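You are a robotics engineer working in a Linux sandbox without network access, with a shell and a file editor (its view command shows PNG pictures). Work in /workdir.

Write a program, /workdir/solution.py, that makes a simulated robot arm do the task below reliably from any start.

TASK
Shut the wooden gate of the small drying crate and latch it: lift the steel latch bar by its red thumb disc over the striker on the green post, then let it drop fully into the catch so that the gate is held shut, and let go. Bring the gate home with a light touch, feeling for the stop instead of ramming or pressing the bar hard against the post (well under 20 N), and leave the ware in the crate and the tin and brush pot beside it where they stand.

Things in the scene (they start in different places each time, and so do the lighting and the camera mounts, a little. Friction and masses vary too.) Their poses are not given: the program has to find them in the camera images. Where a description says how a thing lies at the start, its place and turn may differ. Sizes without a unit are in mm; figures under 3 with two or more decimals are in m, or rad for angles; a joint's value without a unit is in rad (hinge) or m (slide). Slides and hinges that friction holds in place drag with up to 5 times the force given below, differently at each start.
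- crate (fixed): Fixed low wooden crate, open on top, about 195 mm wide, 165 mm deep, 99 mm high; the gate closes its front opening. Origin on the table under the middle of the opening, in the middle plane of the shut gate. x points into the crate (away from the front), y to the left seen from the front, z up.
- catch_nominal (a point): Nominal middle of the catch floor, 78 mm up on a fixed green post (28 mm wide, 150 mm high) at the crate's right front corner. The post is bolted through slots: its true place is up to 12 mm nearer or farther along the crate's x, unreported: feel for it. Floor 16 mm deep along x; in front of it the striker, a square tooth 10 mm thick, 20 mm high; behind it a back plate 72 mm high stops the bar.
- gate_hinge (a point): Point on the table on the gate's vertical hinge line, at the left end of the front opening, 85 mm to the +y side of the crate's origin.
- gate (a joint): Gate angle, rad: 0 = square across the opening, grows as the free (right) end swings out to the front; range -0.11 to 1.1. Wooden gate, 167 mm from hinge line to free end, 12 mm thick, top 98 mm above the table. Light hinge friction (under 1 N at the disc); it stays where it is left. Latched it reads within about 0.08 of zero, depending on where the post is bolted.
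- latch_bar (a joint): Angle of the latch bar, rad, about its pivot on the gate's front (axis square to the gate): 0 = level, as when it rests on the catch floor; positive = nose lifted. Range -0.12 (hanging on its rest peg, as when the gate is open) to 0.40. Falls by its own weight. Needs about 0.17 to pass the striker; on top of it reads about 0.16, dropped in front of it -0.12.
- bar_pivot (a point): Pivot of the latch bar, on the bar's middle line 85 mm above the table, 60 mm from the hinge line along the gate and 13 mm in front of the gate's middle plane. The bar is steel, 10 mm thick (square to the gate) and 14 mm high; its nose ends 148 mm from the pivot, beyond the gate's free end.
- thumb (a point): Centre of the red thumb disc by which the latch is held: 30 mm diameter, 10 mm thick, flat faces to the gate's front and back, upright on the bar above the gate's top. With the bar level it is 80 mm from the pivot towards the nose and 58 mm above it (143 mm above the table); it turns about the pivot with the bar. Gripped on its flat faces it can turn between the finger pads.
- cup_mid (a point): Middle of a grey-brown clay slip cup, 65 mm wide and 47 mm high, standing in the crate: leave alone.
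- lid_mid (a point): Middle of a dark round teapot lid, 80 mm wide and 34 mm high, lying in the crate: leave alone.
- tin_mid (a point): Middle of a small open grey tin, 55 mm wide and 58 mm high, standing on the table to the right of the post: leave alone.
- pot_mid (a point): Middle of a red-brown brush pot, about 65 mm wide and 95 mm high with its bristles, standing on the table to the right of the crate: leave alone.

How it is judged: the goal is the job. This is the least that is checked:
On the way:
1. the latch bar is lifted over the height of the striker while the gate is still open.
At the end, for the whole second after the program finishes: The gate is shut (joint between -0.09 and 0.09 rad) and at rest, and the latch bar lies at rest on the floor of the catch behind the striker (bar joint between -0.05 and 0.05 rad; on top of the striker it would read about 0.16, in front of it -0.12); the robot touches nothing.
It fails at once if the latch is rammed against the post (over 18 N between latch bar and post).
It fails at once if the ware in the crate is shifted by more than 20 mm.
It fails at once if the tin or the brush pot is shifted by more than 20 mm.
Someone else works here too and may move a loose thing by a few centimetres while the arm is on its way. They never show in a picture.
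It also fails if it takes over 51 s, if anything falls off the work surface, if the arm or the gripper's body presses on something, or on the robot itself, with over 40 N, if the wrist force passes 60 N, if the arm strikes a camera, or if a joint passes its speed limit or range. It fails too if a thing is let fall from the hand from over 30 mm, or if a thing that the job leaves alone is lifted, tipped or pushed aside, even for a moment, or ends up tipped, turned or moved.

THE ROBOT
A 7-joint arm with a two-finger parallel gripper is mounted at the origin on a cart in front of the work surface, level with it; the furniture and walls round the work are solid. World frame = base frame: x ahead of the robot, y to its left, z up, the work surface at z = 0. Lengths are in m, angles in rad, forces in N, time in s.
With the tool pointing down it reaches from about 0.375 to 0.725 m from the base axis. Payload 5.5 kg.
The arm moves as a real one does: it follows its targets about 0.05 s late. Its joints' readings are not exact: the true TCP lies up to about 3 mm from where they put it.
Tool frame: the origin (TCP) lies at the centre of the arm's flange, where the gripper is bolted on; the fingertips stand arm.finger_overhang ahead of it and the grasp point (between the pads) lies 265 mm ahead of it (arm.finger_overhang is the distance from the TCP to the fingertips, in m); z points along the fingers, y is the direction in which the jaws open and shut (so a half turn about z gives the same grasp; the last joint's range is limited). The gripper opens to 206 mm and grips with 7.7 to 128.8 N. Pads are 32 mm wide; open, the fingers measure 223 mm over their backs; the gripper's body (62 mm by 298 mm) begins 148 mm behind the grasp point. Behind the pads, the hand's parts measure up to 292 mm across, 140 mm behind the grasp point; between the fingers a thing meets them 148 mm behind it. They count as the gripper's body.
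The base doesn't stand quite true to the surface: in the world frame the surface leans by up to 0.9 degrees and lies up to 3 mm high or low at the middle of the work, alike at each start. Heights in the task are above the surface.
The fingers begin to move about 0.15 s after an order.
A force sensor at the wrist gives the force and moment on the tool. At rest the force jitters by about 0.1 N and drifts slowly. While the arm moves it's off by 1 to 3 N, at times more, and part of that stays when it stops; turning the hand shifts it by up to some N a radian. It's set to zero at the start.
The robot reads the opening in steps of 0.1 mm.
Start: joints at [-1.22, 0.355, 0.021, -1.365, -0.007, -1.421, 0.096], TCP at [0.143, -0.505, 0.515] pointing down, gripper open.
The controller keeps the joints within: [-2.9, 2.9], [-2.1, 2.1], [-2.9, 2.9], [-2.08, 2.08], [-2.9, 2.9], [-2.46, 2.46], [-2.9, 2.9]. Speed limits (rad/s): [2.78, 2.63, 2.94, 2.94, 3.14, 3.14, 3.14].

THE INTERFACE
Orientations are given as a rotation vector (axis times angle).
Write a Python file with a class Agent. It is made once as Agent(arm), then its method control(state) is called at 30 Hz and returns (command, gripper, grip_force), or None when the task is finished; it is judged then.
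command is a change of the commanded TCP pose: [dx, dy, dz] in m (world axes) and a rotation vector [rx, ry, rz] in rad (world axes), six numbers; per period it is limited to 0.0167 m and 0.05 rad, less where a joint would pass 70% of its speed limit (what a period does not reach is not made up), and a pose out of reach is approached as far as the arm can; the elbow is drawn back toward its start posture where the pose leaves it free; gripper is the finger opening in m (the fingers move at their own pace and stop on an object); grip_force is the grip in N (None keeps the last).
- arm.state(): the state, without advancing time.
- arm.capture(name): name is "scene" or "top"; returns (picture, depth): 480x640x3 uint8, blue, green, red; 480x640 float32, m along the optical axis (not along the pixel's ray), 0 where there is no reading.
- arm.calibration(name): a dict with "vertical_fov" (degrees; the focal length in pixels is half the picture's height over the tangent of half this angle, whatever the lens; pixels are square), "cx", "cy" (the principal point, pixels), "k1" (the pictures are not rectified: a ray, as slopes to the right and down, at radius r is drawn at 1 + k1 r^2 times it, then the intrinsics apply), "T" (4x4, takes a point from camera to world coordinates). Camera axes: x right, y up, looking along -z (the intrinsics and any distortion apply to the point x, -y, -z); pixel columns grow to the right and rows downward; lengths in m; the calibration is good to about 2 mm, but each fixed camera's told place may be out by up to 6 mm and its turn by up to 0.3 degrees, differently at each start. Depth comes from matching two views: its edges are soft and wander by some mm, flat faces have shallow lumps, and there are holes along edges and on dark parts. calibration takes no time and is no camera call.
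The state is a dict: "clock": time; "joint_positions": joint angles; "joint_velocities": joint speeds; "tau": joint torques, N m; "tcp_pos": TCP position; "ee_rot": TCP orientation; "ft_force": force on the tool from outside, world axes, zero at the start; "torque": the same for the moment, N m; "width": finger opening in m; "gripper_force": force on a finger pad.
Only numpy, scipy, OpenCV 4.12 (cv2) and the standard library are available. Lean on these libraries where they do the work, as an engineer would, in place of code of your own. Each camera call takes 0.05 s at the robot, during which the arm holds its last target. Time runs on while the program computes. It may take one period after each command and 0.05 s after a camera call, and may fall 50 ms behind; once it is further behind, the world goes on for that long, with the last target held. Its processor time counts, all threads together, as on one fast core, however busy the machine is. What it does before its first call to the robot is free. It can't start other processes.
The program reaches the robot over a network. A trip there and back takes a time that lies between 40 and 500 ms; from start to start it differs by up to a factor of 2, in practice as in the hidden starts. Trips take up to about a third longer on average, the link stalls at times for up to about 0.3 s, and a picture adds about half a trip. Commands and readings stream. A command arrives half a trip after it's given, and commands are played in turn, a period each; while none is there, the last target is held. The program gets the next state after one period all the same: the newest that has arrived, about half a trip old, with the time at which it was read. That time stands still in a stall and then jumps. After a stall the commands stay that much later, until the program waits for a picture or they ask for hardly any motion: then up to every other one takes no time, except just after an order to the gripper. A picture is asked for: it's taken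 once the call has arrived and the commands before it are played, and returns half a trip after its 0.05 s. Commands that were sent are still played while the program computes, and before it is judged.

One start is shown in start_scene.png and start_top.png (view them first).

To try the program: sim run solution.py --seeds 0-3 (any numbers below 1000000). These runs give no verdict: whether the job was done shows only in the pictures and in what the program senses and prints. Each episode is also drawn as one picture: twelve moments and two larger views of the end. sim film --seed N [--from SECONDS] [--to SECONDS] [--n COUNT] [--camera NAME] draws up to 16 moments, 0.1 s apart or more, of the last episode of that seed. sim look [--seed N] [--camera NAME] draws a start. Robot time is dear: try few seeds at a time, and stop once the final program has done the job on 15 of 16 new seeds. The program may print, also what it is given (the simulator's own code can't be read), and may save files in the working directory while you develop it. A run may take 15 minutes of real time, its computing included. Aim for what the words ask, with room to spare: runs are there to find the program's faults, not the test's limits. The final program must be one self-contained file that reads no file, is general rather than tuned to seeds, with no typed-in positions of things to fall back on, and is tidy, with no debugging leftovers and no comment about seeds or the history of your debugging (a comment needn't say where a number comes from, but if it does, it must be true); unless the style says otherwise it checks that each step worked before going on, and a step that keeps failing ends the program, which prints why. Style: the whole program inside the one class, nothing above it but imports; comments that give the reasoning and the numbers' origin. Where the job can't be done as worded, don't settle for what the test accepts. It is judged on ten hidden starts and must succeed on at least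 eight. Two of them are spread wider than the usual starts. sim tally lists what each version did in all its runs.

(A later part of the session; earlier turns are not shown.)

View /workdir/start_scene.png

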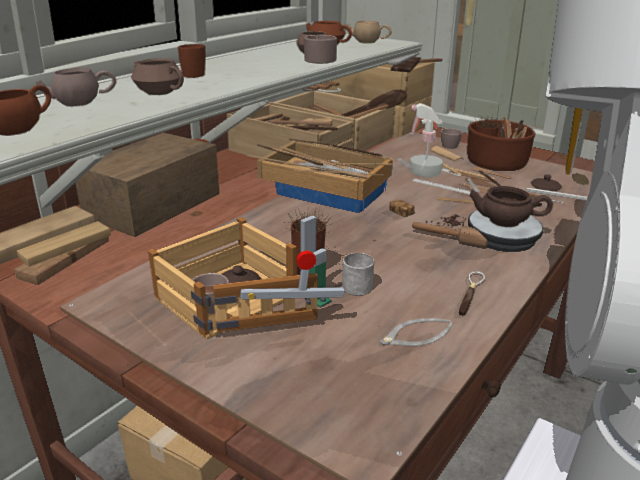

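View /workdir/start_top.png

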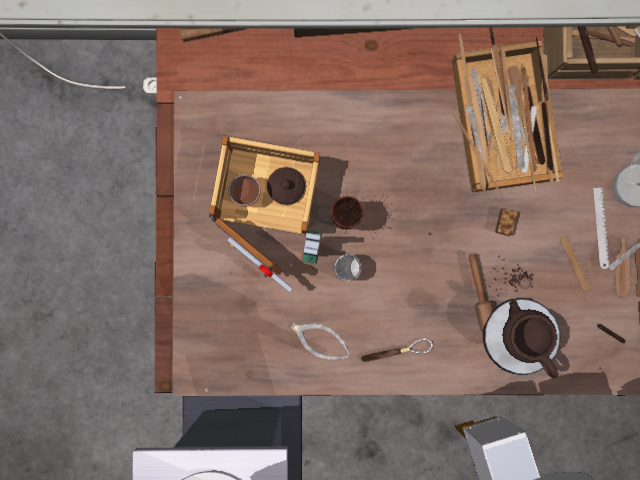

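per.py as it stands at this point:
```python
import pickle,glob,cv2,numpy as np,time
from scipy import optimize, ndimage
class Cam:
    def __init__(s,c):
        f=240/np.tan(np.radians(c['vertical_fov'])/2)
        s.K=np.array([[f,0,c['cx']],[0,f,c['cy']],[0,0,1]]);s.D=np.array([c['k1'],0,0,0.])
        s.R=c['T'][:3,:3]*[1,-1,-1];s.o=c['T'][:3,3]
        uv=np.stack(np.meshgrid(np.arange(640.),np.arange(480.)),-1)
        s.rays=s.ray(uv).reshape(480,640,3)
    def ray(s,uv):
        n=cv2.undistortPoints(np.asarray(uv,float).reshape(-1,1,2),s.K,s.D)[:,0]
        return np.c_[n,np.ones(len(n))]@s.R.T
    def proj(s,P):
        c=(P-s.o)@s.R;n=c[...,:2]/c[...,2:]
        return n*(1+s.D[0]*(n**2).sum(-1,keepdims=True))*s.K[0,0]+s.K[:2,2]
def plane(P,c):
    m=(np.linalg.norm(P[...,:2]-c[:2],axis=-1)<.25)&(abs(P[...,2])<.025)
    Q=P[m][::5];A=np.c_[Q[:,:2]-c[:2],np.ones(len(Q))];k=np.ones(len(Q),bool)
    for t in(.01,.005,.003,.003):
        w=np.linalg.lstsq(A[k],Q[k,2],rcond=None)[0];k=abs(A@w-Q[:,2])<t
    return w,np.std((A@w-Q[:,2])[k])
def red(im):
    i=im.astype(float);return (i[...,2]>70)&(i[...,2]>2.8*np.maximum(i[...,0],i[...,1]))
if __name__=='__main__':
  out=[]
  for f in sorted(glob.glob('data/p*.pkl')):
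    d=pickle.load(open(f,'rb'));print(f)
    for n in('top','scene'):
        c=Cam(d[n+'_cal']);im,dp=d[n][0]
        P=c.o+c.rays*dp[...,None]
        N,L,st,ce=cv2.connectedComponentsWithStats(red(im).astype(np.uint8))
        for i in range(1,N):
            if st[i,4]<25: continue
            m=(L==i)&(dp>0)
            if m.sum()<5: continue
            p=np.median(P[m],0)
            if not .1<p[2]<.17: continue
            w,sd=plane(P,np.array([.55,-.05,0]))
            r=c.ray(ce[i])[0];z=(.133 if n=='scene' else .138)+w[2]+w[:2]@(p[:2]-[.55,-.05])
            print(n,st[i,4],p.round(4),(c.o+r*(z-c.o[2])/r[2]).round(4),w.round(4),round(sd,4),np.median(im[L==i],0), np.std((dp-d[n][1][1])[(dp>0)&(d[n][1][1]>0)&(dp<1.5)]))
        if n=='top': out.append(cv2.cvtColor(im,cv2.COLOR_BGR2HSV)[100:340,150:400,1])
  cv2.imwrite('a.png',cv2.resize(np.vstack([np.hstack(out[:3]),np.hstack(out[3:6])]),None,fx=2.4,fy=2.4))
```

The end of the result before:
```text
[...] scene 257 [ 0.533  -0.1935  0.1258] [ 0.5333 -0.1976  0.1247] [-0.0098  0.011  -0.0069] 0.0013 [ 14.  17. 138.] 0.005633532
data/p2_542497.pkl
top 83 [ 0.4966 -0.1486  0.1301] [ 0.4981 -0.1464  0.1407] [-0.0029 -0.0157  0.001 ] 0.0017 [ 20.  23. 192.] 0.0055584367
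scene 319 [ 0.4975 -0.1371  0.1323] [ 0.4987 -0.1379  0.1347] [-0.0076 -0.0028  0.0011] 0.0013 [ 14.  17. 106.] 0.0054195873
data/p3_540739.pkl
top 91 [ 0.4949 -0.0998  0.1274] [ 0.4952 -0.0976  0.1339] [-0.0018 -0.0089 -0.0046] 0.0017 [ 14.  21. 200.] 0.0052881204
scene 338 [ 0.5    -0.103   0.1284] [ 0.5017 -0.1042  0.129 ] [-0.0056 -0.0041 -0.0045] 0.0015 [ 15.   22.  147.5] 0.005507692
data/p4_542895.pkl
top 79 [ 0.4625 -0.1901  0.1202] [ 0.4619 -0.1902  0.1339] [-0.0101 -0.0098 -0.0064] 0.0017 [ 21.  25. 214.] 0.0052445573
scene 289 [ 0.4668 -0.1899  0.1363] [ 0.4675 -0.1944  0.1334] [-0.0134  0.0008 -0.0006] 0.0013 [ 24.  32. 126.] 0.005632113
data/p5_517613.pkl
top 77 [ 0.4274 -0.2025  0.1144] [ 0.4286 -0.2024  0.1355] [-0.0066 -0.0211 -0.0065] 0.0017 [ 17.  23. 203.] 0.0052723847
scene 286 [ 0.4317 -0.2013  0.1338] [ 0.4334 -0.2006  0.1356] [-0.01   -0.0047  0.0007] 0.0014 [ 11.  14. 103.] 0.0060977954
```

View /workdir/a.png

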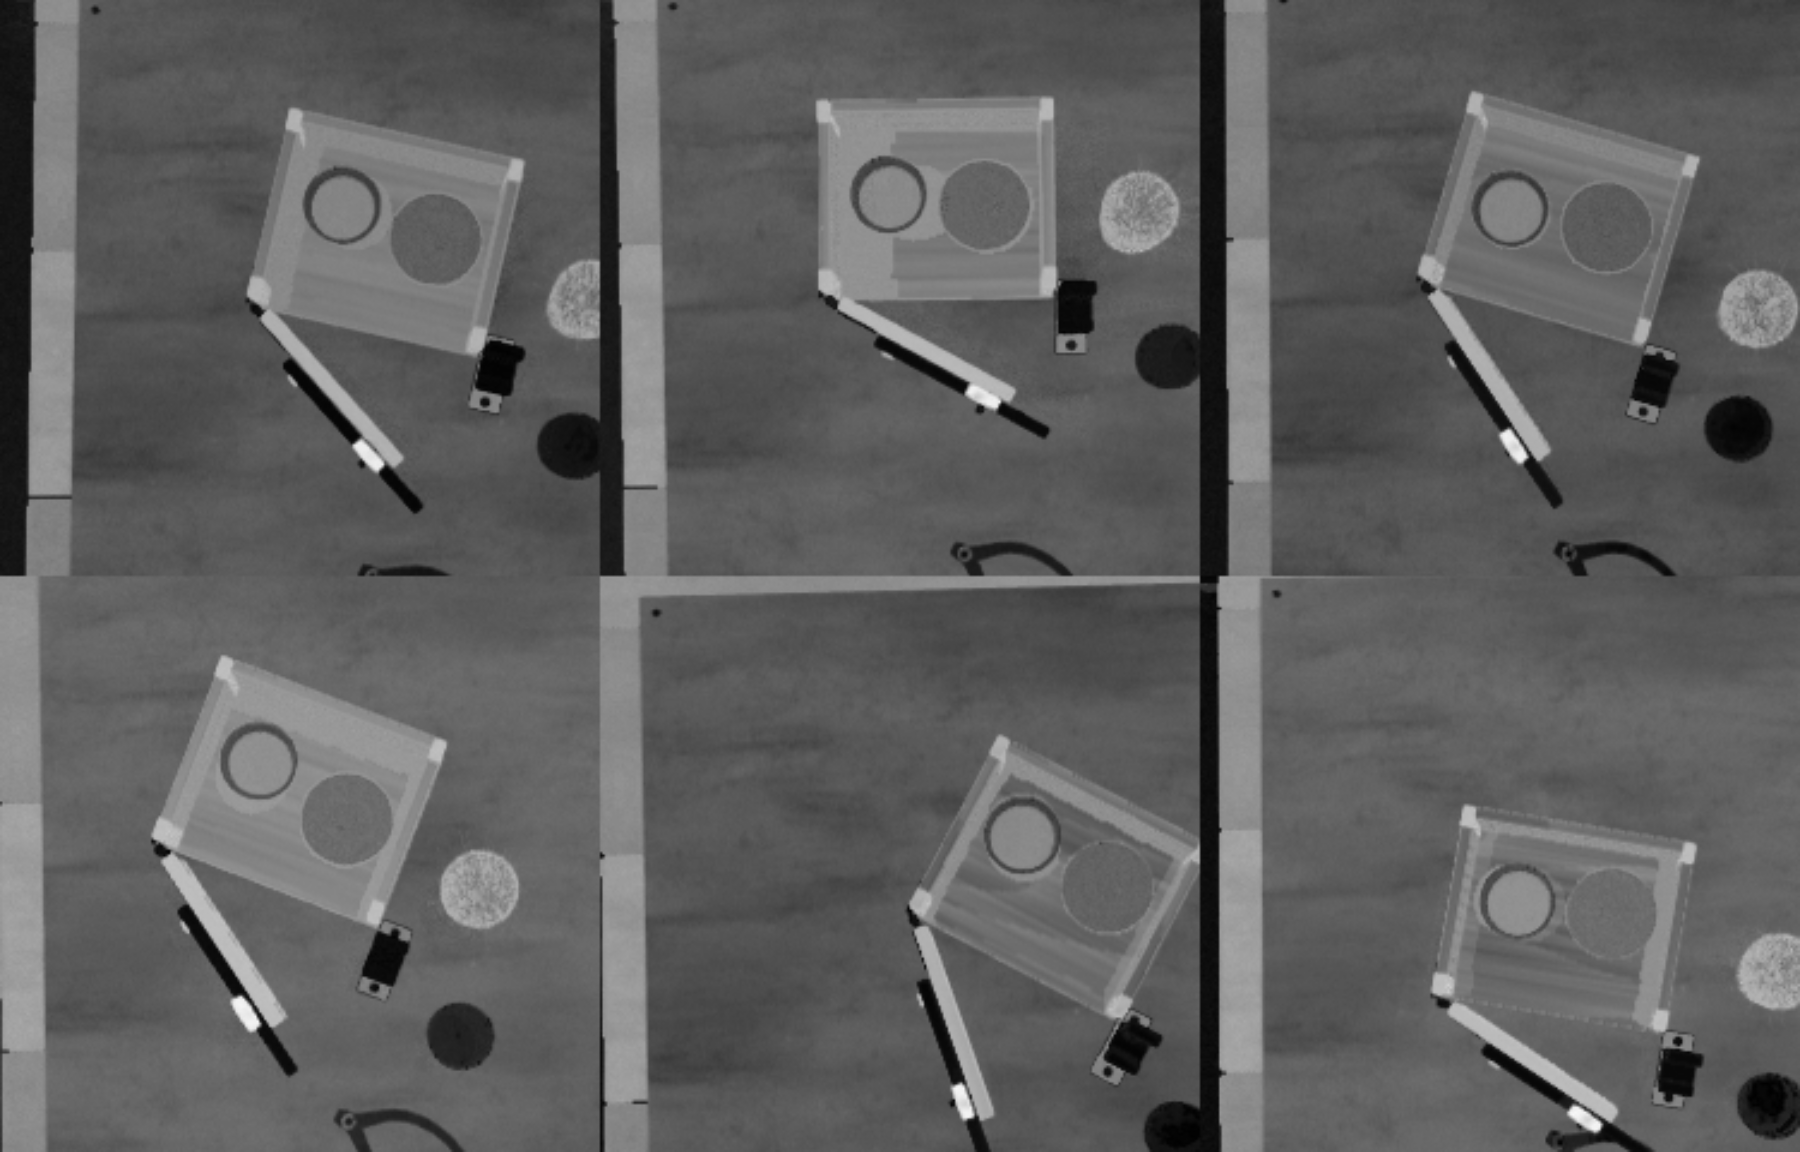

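```bash
cd /workdir; cat > fit.py <<'E'
from per import *
def grid(a0,a1,n0,n1,z,step=.002):
    a,n=np.meshgrid(np.arange(a0+step/2,a1,step),np.arange(n0+step/2,n1,step))
    a=a.ravel();n=n.ravel()
    return np.c_[a,n,z(a) if callable(z) else np.full(len(a),z)]
def place(pts,x,y,t):
    c,s=np.cos(t),np.sin(t)
    return pts@np.array([[c,s,0],[-s,c,0],[0,0,1]])+[x,y,0]
def fit(d,show=None):
    c=Cam(d['top_cal']);im,dp=d['top'][0];P=c.o+c.rays*dp[...,None]
    N,L,st,ce=cv2.connectedComponentsWithStats(red(im).astype(np.uint8))
    for i in range(1,N):
        m=(L==i)&(dp>0)
        if st[i,4]<25 or m.sum()<5: continue
        p=np.median(P[m],0)
        if .1<p[2]<.17: break
    w,_=plane(P,p);r=c.ray(ce[i])[0];disc=c.o+r*(.138+w[2]-c.o[2])/r[2]
    sat=cv2.GaussianBlur(cv2.cvtColor(im,cv2.COLOR_BGR2HSV)[...,1].astype(np.float32)/255,(0,0),.6)
    def up(Q):
        Q=Q.copy();Q[:,2]+=(Q[:,:2]-p[:2])@w[:2]+w[2];return Q
    def samp(Q):
        uv=c.proj(up(Q));return ndimage.map_coordinates(sat,uv.T[::-1],order=1,mode='nearest')
    zb=lambda a:.090-.12*(a-.06)
    bar=np.r_[grid(.05,.125,-.018,-.008,zb),grid(.170,.207,-.018,-.008,zb)]
    gate=grid(.02,.125,-.006,.006,.098)
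    dsc=grid(.1314,.1614,-.018,-.008,.138)
    org=np.array([.1464,-.013,0])
    def cost(v):
        return 2*samp(place(bar-org,*v)).mean()-samp(place(gate-org,*v)).mean()-samp(place(dsc-org,*v)).mean()
    ts=np.radians(np.arange(0,360,2));cs=[cost((*disc[:2],t)) for t in ts];t=ts[np.argmin(cs)]
    sc=np.array([.001,.001,.01]);v0=np.r_[disc[:2],t]
    o=optimize.minimize(lambda u:cost(v0+u*sc),np.zeros(3),method='Nelder-Mead',options=dict(initial_simplex=np.r_[np.zeros((1,3)),np.eye(3)],xatol=.02,fatol=1e-4))
    v=v0+o.x*sc;H=place(-org[None],*v)[0]
    hz=P[...,2]-((P[...,:2]-p[:2])@w[:2]+w[2])
    rel=P[...,:2]-H[:2];rad=np.linalg.norm(rel,axis=-1);ang=(np.arctan2(rel[...,1],rel[...,0])-v[2]+np.pi)%(2*np.pi)-np.pi
    m=(dp>0)&(hz>.125)&(hz<.17)&(rad>.17)&(rad<.23)&(ang>0)&(ang<1.3)
    q=np.median(P[m],0)
    tp=v[2]+np.median(ang[m])
    ins=np.r_[grid(-.014,.014,-.018,-.008,.098),grid(-.014,.014,-.008,.008,.085),grid(-.014,.014,.008,.018,.15)]
    v1=np.r_[q[:2]-.013*np.array([-np.sin(tp),np.cos(tp)]),tp]
    o2=optimize.minimize(lambda u:samp(place(ins,*(v1+u*sc))).mean(),np.zeros(3),method='Nelder-Mead',options=dict(initial_simplex=np.r_[np.zeros((1,3)),np.eye(3)],xatol=.02,fatol=1e-4))
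    v2=v1+o2.x*sc
    if show is not None:
        print(o.x.round(2),round(o.fun,2),np.sort(cs)[[0,5,10]].round(2),'H',H.round(4),'dir',v[2].round(3),'n',m.sum(),o2.x.round(2),round(o2.fun,3),'post in own frame',place((np.r_[v2[:2],0]-H)[None],0,0,-v2[2])[0].round(4),np.linalg.norm(v2[:2]-H[:2]).round(4))
        big=cv2.resize(im,None,fx=6,fy=6,interpolation=cv2.INTER_CUBIC)
        for pts,col in((place(bar-org,*v),(255,0,0)),(place(gate-org,*v),(0,255,0)),(place(dsc-org,*v),(255,255,255)),(H[None]+[0,0,.085],(0,255,255)),(place(ins,*v2),(0,0,255))):
            for u in c.proj(up(pts)): cv2.circle(big,tuple(((u+.5)*6-.5).round().astype(int)),1,col,-1)
        u=(c.proj(H[None]+[0,0,.085])[0]*6).astype(int)
        show.append(big[u[1]-60:u[1]+600,u[0]-40:u[0]+640])
    return H,v,v2,w
if __name__=='__main__':
    o=[]
    for f in sorted(glob.glob('data/p*.pkl')):
        t=time.time();fit(pickle.load(open(f,'rb')),o);print(time.time()-t)
    cv2.imwrite('a.png',np.vstack([np.hstack(o[:3]),np.hstack(o[3:6])]))
E
python3 fit.py
cat > probe2.py <<'E'
import numpy as np, pickle, sys
from scipy.spatial.transform import Rotation as Rot
import cv2
from scipy import optimize, ndimage
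E
sed -n '3,/^if __name__/p' per.py | sed '$d' >> probe2.py; sed -n '2,/^if __name__/p' fit.py | sed '$d' >> probe2.py
cat >> probe2.py <<'E'
class Agent:
    def __init__(s, arm):
        s.arm=arm;s.g=s.run();s.w=.045;s.log=[]
    def control(s, st):
        s.st=st;s.log.append((st,getattr(s,'p',None)))
        c=next(s.g,None)
        return None if c is None else (c,s.w,10)
    def wait(s,t):
        for _ in range(int(t*30)): yield np.zeros(6)
    def move(s,p,R,T):
        n=int(T*30);dp=p-s.p;dr=(R*s.R.inv()).as_rotvec();u=np.linspace(0,1,n+1);u=np.diff(10*u**3-15*u**4+6*u**5)
        for k in u:
            s.p=s.p+dp*k
            yield np.r_[dp*k,dr*k]
        s.R=R
    def shot(s):
        d={'st':s.st}
        for n in ('top','scene'):
            d[n]=[s.arm.capture(n)];d[n+'_cal']=s.arm.calibration(n)
        return d
    def run(s):
        s.p=s.st['tcp_pos'].copy();s.R=Rot.from_rotvec(s.st['ee_rot'])
        D=[s.shot()];H,v,v2,w=fit(D[0])
        t=v[2];a=np.array([np.cos(t),np.sin(t),0]);n=np.array([-a[1],a[0],0])
        R=Rot.from_matrix(np.c_[-a,n,[0,0,-1]])
        yield from s.move(np.r_[v[:2],.515],R,2.7)
        yield from s.move(np.r_[v[:2],.265+.19],R,1)
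        yield from s.wait(.6)
        print(s.st['tcp_pos']-s.p,s.st['joint_positions'],s.st['ft_force'],s.st['width'])
        D.append(s.shot())
        s.w=0
        yield from s.wait(1.2)
        D.append(s.shot());print(s.st['width'])
        pickle.dump((D,s.log),open('/workdir/data/h_%d.pkl'%int(abs(D[0]['top_cal']['T'][0][3])*1e6),'wb'))
E
sim run probe2.py --seeds 0-1
```

View /workdir/a.png

```text
[-0.09  0.22 -0.01] -1.35 [-1.34 -0.83 -0.7 ] H [ 0.6277 -0.0889  0.    ] dir 3.874 n 36 [-0.13  0.24 -1.58] 0.03 post in own frame [ 0.1977 -0.0097  0.    ] 0.1979
0.1601572036743164
[-0.33  0.17  0.13] -1.33 [-1.33 -0.81 -0.71] H [ 0.6241 -0.0796  0.    ] dir 4.19 n 37 [-0.12  1.11 -3.71] 0.047 post in own frame [ 0.1982 -0.0058  0.    ] 0.1983
0.14959049224853516
[-0.11  0.04 -1.77] -1.3 [-1.27 -0.79 -0.69] H [ 0.6278 -0.0775  0.    ] dir 3.717 n 38 [ 1.18 -0.02  6.95] 0.057 post in own frame [ 0.1965 -0.0257  0.    ] 0.1982
0.14592313766479492
[-0.12  0.39  0.15] -1.42 [-1.41 -0.89 -0.78] H [ 0.626  -0.0304  0.    ] dir 3.702 n 26 [ 2.03 -3.24  2.8 ] 0.058 post in own frame [ 0.1979 -0.0148  0.    ] 0.1985
0.13248491287231445
[-0.1   0.23 -1.16] -1.31 [-1.3  -0.75 -0.7 ] H [ 0.6054 -0.1587  0.    ] dir 3.444 n 32 [1.54 0.35 1.02] 0.053 post in own frame [ 0.1968 -0.0142  0.    ] 0.1973
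0.1393895149230957
[-0.17  0.31 -1.36] -1.37 [-1.36 -0.92 -0.75] H [ 0.5224 -0.0892  0.    ] dir 4.105 n 27 [3.   1.4  9.17] 0.054 post in own frame [ 0.1971 -0.0293  0.    ] 0.1992
0.14938759803771973
seed 0: ran (8.68 s, 0.12 s of it while the program computed)
  peaks (forces smoothed over 0.04 s; joint_speed as a share of its limit): {'wrist_N': 1.44, 'joint_speed': 0.2}
  printed:
    [ 4.53095200e-06 -1.52606536e-04  4.15090887e-04] [-0.39452926  0.37438421  0.20880201 -1.49739674 -0.07848226 -1.27693251
     -0.90994529] [-1.94587427 -2.01688872 -0.12741145] 0.045036
    0.000432
seed 1: ran (9.09 s, 0.13 s of it while the program computed)
  peaks (forces smoothed over 0.04 s; joint_speed as a share of its limit): {'wrist_N': 1.9, 'joint_speed': 0.21}
  printed:
    [-5.91785334e-05 -1.52529399e-04  3.99494278e-04] [-0.24423851  0.30361022  0.19007826 -1.60125035 -0.05918829 -1.24110688
     -0.6034352 ] [0.07030254 1.82501678 0.28772392] 0.045036
    0.000432
seed 0 drawn, picture: /workdir/pics/film_8_0.png
seed 1 drawn, picture: /workdir/pics/film_8_1.png
2 run
```

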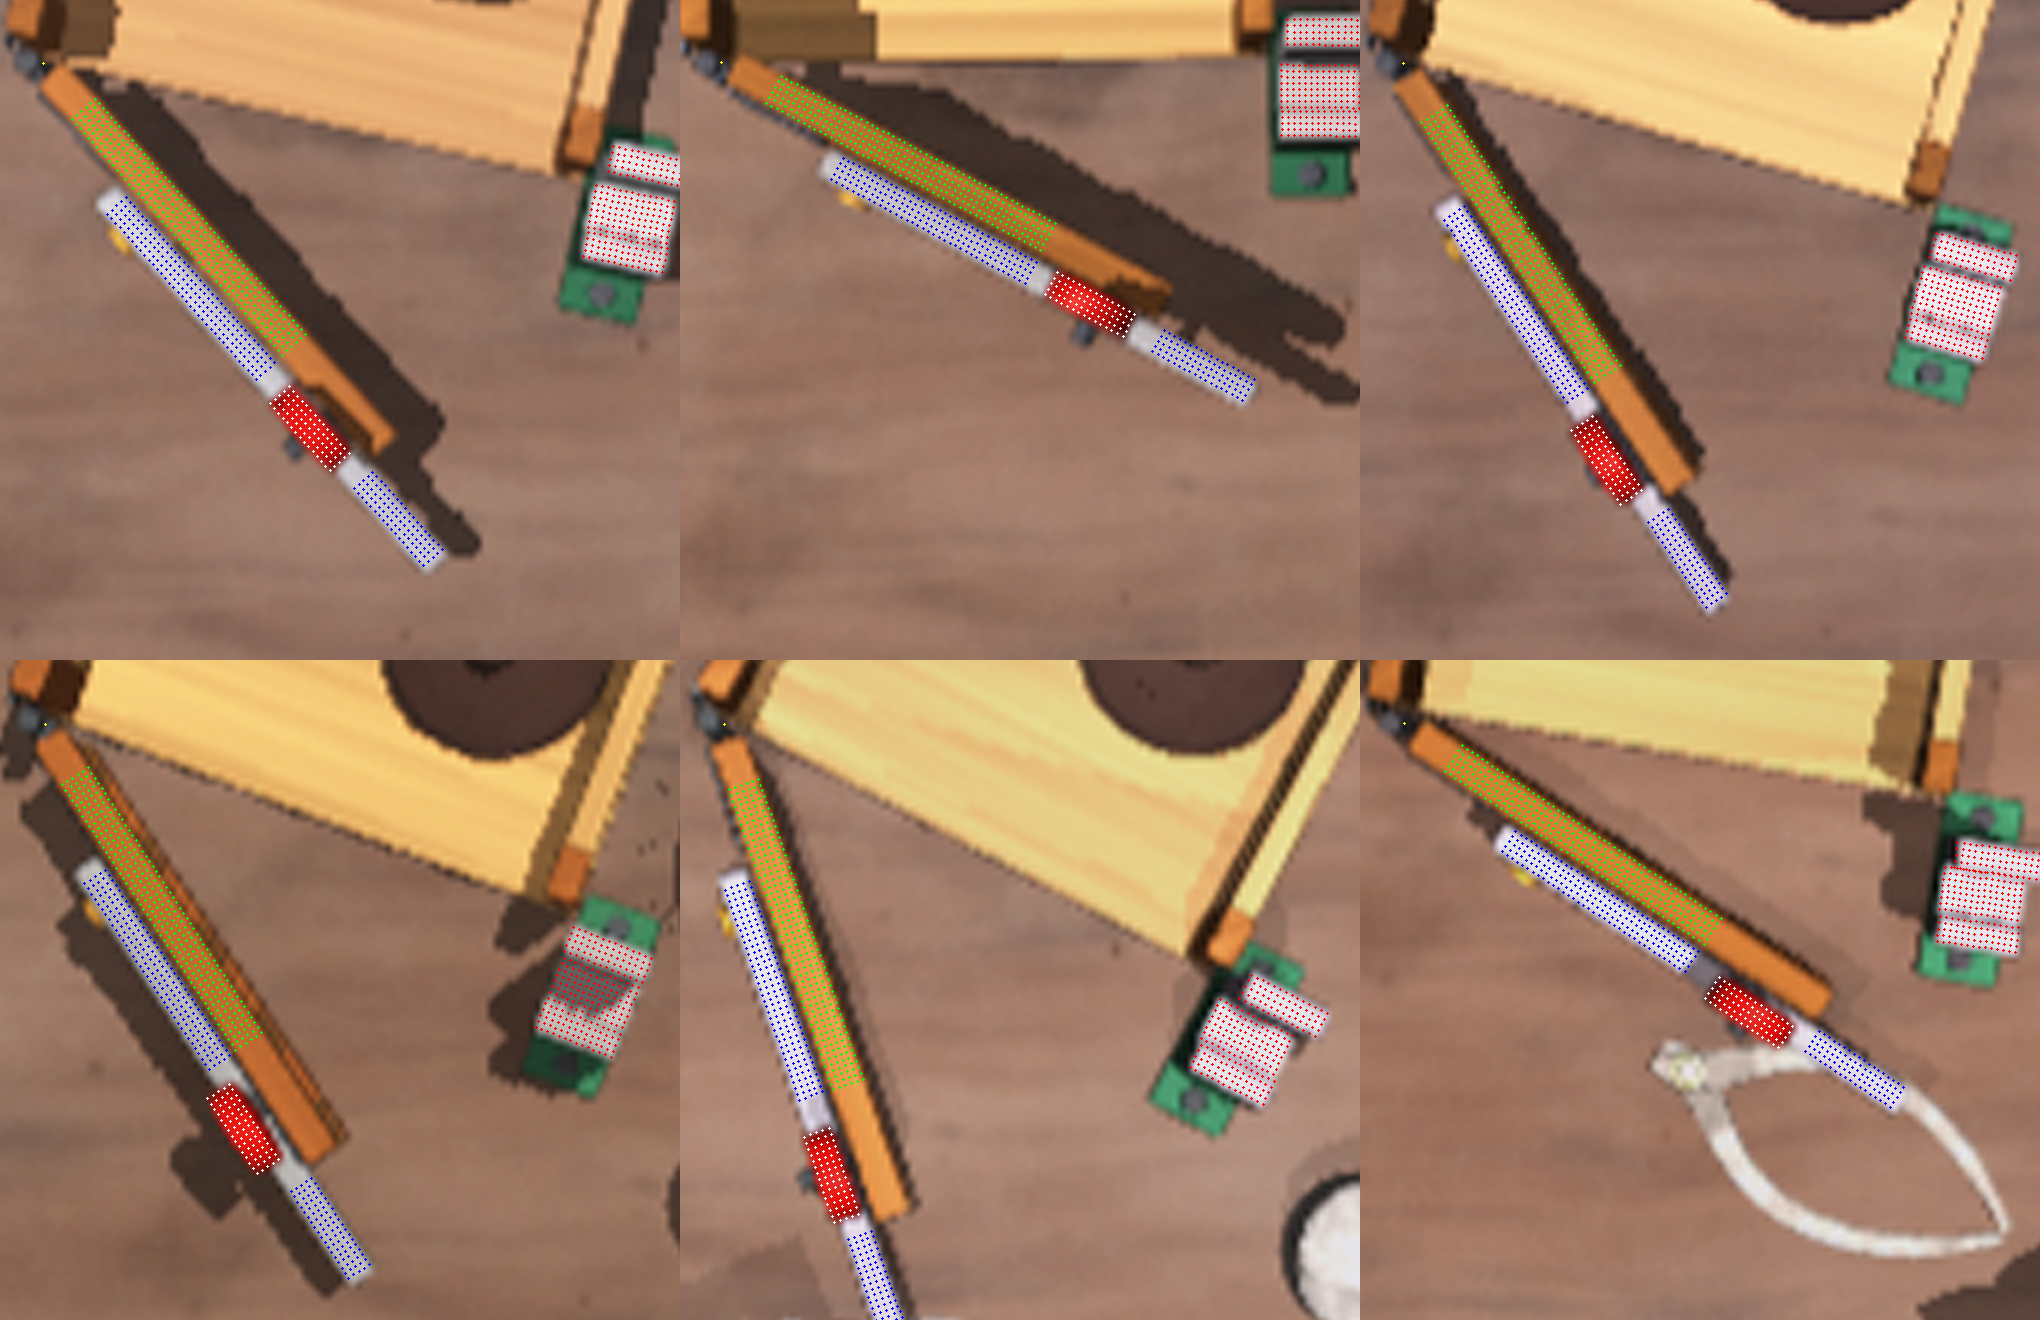

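```bash
cd /workdir; cat > v2.py <<'E'
from per import *
from scipy.spatial.transform import Rotation as Rot
rows=[]
for f in sorted(glob.glob('data/h_*.pkl')):
    D,log=pickle.load(open(f,'rb'));row=[]
    for d in D[1:]:
        c=Cam(d['scene_cal']);im,dp=d['scene'][0];st=d['st'];R=Rot.from_rotvec(st['ee_rot']).as_matrix()
        tip=st['tcp_pos']+R[:,2]*.2769;u=c.proj(tip);cx,cy=u.astype(int)
        a=im[cy-140:cy+80,cx-60:cx+60];b=dp[cy-140:cy+80,cx-60:cx+60]
        bb=cv2.applyColorMap(np.clip((((tip-c.o)@c.R)[2]-b+.1)/.2*255,0,255).astype(np.uint8),cv2.COLORMAP_JET);bb[b==0]=0
        o=cv2.resize(np.hstack([a,bb]),None,fx=4,fy=4,interpolation=cv2.INTER_NEAREST)
        for sx in(-1,1):
          for sy in(-1,1):
            q=c.proj(tip+R[:,0]*.016*sx+R[:,1]*sy*(st['width']/2+.0085));cv2.circle(o,tuple(((q-[cx-60,cy-140]+.5)*4).astype(int)),2,(0,255,0),-1)
        row.append(o)
    rows.append(np.hstack(row))
    for st,p in log[::6]: print(round(st['clock'],2),st['ft_force'].round(2),st['tcp_pos'].round(4),None if p is None else p.round(4),round(st['width'],4))
cv2.imwrite('a.png',np.vstack(rows))
E
python3 v2.py
```

View /workdir/a.png

View /workdir/pics/film_8_0.png

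```text
0.0 [0. 0. 0.] [ 0.1435 -0.5049  0.515 ] None 0.2056
0.93 [-0.09  0.11  0.02] [ 0.1435 -0.5049  0.515 ] [ 0.1448 -0.5034  0.515 ] 0.2056
1.13 [-0.22 -0.13 -0.44] [ 0.1435 -0.5049  0.515 ] [ 0.1525 -0.4944  0.515 ] 0.1985
1.35 [-1.13 -0.86  0.51] [ 0.1476 -0.498   0.5152] [ 0.1703 -0.4737  0.515 ] 0.1463
1.52 [-0.39 -1.42  0.43] [ 0.162  -0.4825  0.515 ] [ 0.1991 -0.4404  0.515 ] 0.1037
1.73 [-0.63  0.34 -1.2 ] [ 0.1905 -0.4498  0.5154] [ 0.2376 -0.3958  0.515 ] 0.0508
1.95 [ 1.33  0.78 -1.16] [ 0.2269 -0.4066  0.5155] [ 0.2829 -0.3432  0.515 ] 0.045
2.14 [ 0.67  4.14 -0.94] [ 0.2678 -0.3587  0.5155] [ 0.3315 -0.2869  0.515 ] 0.045
2.34 [0.32 2.41 1.03] [ 0.3158 -0.302   0.5157] [ 0.3789 -0.2319  0.515 ] 0.045
2.55 [ 1.18  2.11 -1.65] [ 0.3659 -0.2432  0.5159] [ 0.4213 -0.1828  0.515 ] 0.045
2.73 [ 1.17 -0.33  1.7 ] [ 0.4032 -0.1967  0.5167] [ 0.4551 -0.1435  0.515 ] 0.045
2.95 [-1.88  1.08  0.39] [ 0.4442 -0.1505  0.5171] [ 0.4785 -0.1164  0.515 ] 0.045
3.15 [1.24 3.   1.08] [ 0.4713 -0.1193  0.517 ] [ 0.491  -0.1019  0.515 ] 0.045
3.34 [-0.55  1.88 -0.91] [ 0.4879 -0.1029  0.5163] [ 0.4949 -0.0974  0.515 ] 0.045
3.54 [ 0.05  2.6  -0.72] [ 0.495  -0.0962  0.5153] [ 0.495  -0.0972  0.5145] 0.045
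3.73 [-0.02  2.1  -0.33] [ 0.4947 -0.0983  0.5156] [ 0.495  -0.0972  0.5052] 0.045
3.95 [-1.32  1.75 -0.75] [ 0.495  -0.0981  0.5124] [ 0.495  -0.0972  0.485 ] 0.045
4.13 [0.4  2.56 0.55] [ 0.4955 -0.0977  0.4953] [ 0.495  -0.0972  0.4648] 0.045
4.34 [0.27 1.62 0.12] [ 0.4943 -0.0973  0.4699] [ 0.495  -0.0972  0.4555] 0.045
4.53 [ 0.49  2.17 -0.6 ] [ 0.4948 -0.0973  0.4568] [ 0.495  -0.0972  0.455 ] 0.045
4.75 [-0.02  2.34 -0.1 ] [ 0.494  -0.0972  0.4542] [ 0.495  -0.0972  0.455 ] 0.045
4.94 [0.25 1.99 0.2 ] [ 0.4945 -0.0973  0.455 ] [ 0.495  -0.0972  0.455 ] 0.045
5.87 [0.3  2.15 0.22] [ 0.4952 -0.0974  0.4554] [ 0.495  -0.0972  0.455 ] 0.045
6.08 [0.16 1.64 0.49] [ 0.4953 -0.0972  0.4554] [ 0.495  -0.0972  0.455 ] 0.045
6.28 [-0.16  1.88  0.26] [ 0.4953 -0.0976  0.4556] [ 0.495  -0.0972  0.455 ] 0.0132
6.46 [-0.38  2.24 -0.17] [ 0.4952 -0.0974  0.4554] [ 0.495  -0.0972  0.455 ] 0.0004
6.68 [-0.07  1.93 -0.19] [ 0.4951 -0.0972  0.4554] [ 0.495  -0.0972  0.455 ] 0.0004
6.88 [ 0.09  2.26 -0.  ] [ 0.4951 -0.0973  0.4554] [ 0.495  -0.0972  0.455 ] 0.0004
0.0 [0. 0. 0.] [ 0.1435 -0.5049  0.515 ] None 0.2056
0.85 [-0.03 -0.04 -0.01] [ 0.1435 -0.5049  0.515 ] [ 0.1448 -0.5037  0.515 ] 0.2056
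1.07 [-0.07  0.37 -0.29] [ 0.1435 -0.5049  0.515 ] [ 0.1529 -0.4965  0.515 ] 0.1969
1.27 [-1.37 -0.12 -0.34] [ 0.1486 -0.499   0.5152] [ 0.1715 -0.4799  0.515 ] 0.1484
1.46 [-0.95 -0.86 -1.23] [ 0.1667 -0.4836  0.5152] [ 0.2015 -0.453   0.515 ] 0.0994
1.64 [-0.44 -0.27  2.66] [ 0.1923 -0.4607  0.5154] [ 0.2416 -0.4172  0.515 ] 0.0532
1.86 [ 0.41 -2.36 -0.6 ] [ 0.2333 -0.4234  0.5154] [ 0.2889 -0.3749  0.515 ] 0.045
2.03 [0.59 0.46 0.38] [ 0.2734 -0.3871  0.5156] [ 0.3395 -0.3297  0.515 ] 0.045
2.27 [-1.92  0.82  1.36] [ 0.3321 -0.3342  0.5158] [ 0.389  -0.2854  0.515 ] 0.045
2.45 [-2.55  1.18 -1.  ] [ 0.3771 -0.2919  0.5161] [ 0.4332 -0.246   0.515 ] 0.045
2.65 [-1.05 -1.1   0.42] [ 0.4229 -0.2505  0.5173] [ 0.4685 -0.2144  0.515 ] 0.045
2.84 [-1.82 -1.58  0.32] [ 0.4595 -0.2182  0.5172] [ 0.4929 -0.1927  0.515 ] 0.045
3.07 [-1.68 -0.56  0.27] [ 0.4897 -0.1914  0.5172] [ 0.5059 -0.181   0.515 ] 0.045
3.26 [-0.94 -1.72  0.26] [ 0.5048 -0.1791  0.5167] [ 0.51   -0.1774  0.515 ] 0.045
3.46 [-1.96 -1.73  0.05] [ 0.5105 -0.1762  0.5156] [ 0.5102 -0.1772  0.5145] 0.045
3.66 [-2.32 -2.76 -0.15] [ 0.5096 -0.1785  0.5157] [ 0.5102 -0.1772  0.5052] 0.045
3.86 [-1.41 -2.26  1.22] [ 0.5104 -0.1781  0.5111] [ 0.5102 -0.1772  0.485 ] 0.045
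4.03 [-3.   -1.75  1.  ] [ 0.5104 -0.1777  0.4931] [ 0.5102 -0.1772  0.4648] 0.045
4.26 [-1.82 -3.08  0.19] [ 0.5095 -0.1772  0.4667] [ 0.5102 -0.1772  0.4555] 0.045
4.47 [-2.19 -1.73 -1.38] [ 0.51   -0.1773  0.4554] [ 0.5102 -0.1772  0.455 ] 0.045
4.65 [-2.18 -2.01 -0.33] [ 0.5091 -0.177   0.4542] [ 0.5102 -0.1772  0.455 ] 0.045
4.84 [-2.14 -2.22  0.  ] [ 0.5097 -0.1772  0.4551] [ 0.5102 -0.1772  0.455 ] 0.045
5.63 [-2.26 -2.22 -0.03] [ 0.5103 -0.1774  0.4554] [ 0.5102 -0.1772  0.455 ] 0.045
5.8 [-2.23 -2.57 -0.21] [ 0.5103 -0.1773  0.4554] [ 0.5102 -0.1772  0.455 ] 0.045
6.03 [-2.04 -2.26 -0.09] [ 0.5104 -0.1777  0.4556] [ 0.5102 -0.1772  0.455 ] 0.0078
6.24 [-2.31 -1.84 -0.27] [ 0.5105 -0.1773  0.4554] [ 0.5102 -0.1772  0.455 ] 0.0004
6.43 [-2.21 -2.16 -0.11] [ 0.5103 -0.1773  0.4554] [ 0.5102 -0.1772  0.455 ] 0.0004
6.64 [-1.94 -2.23  0.03] [ 0.5102 -0.1773  0.4554] [ 0.5102 -0.1772  0.455 ] 0.0004
```

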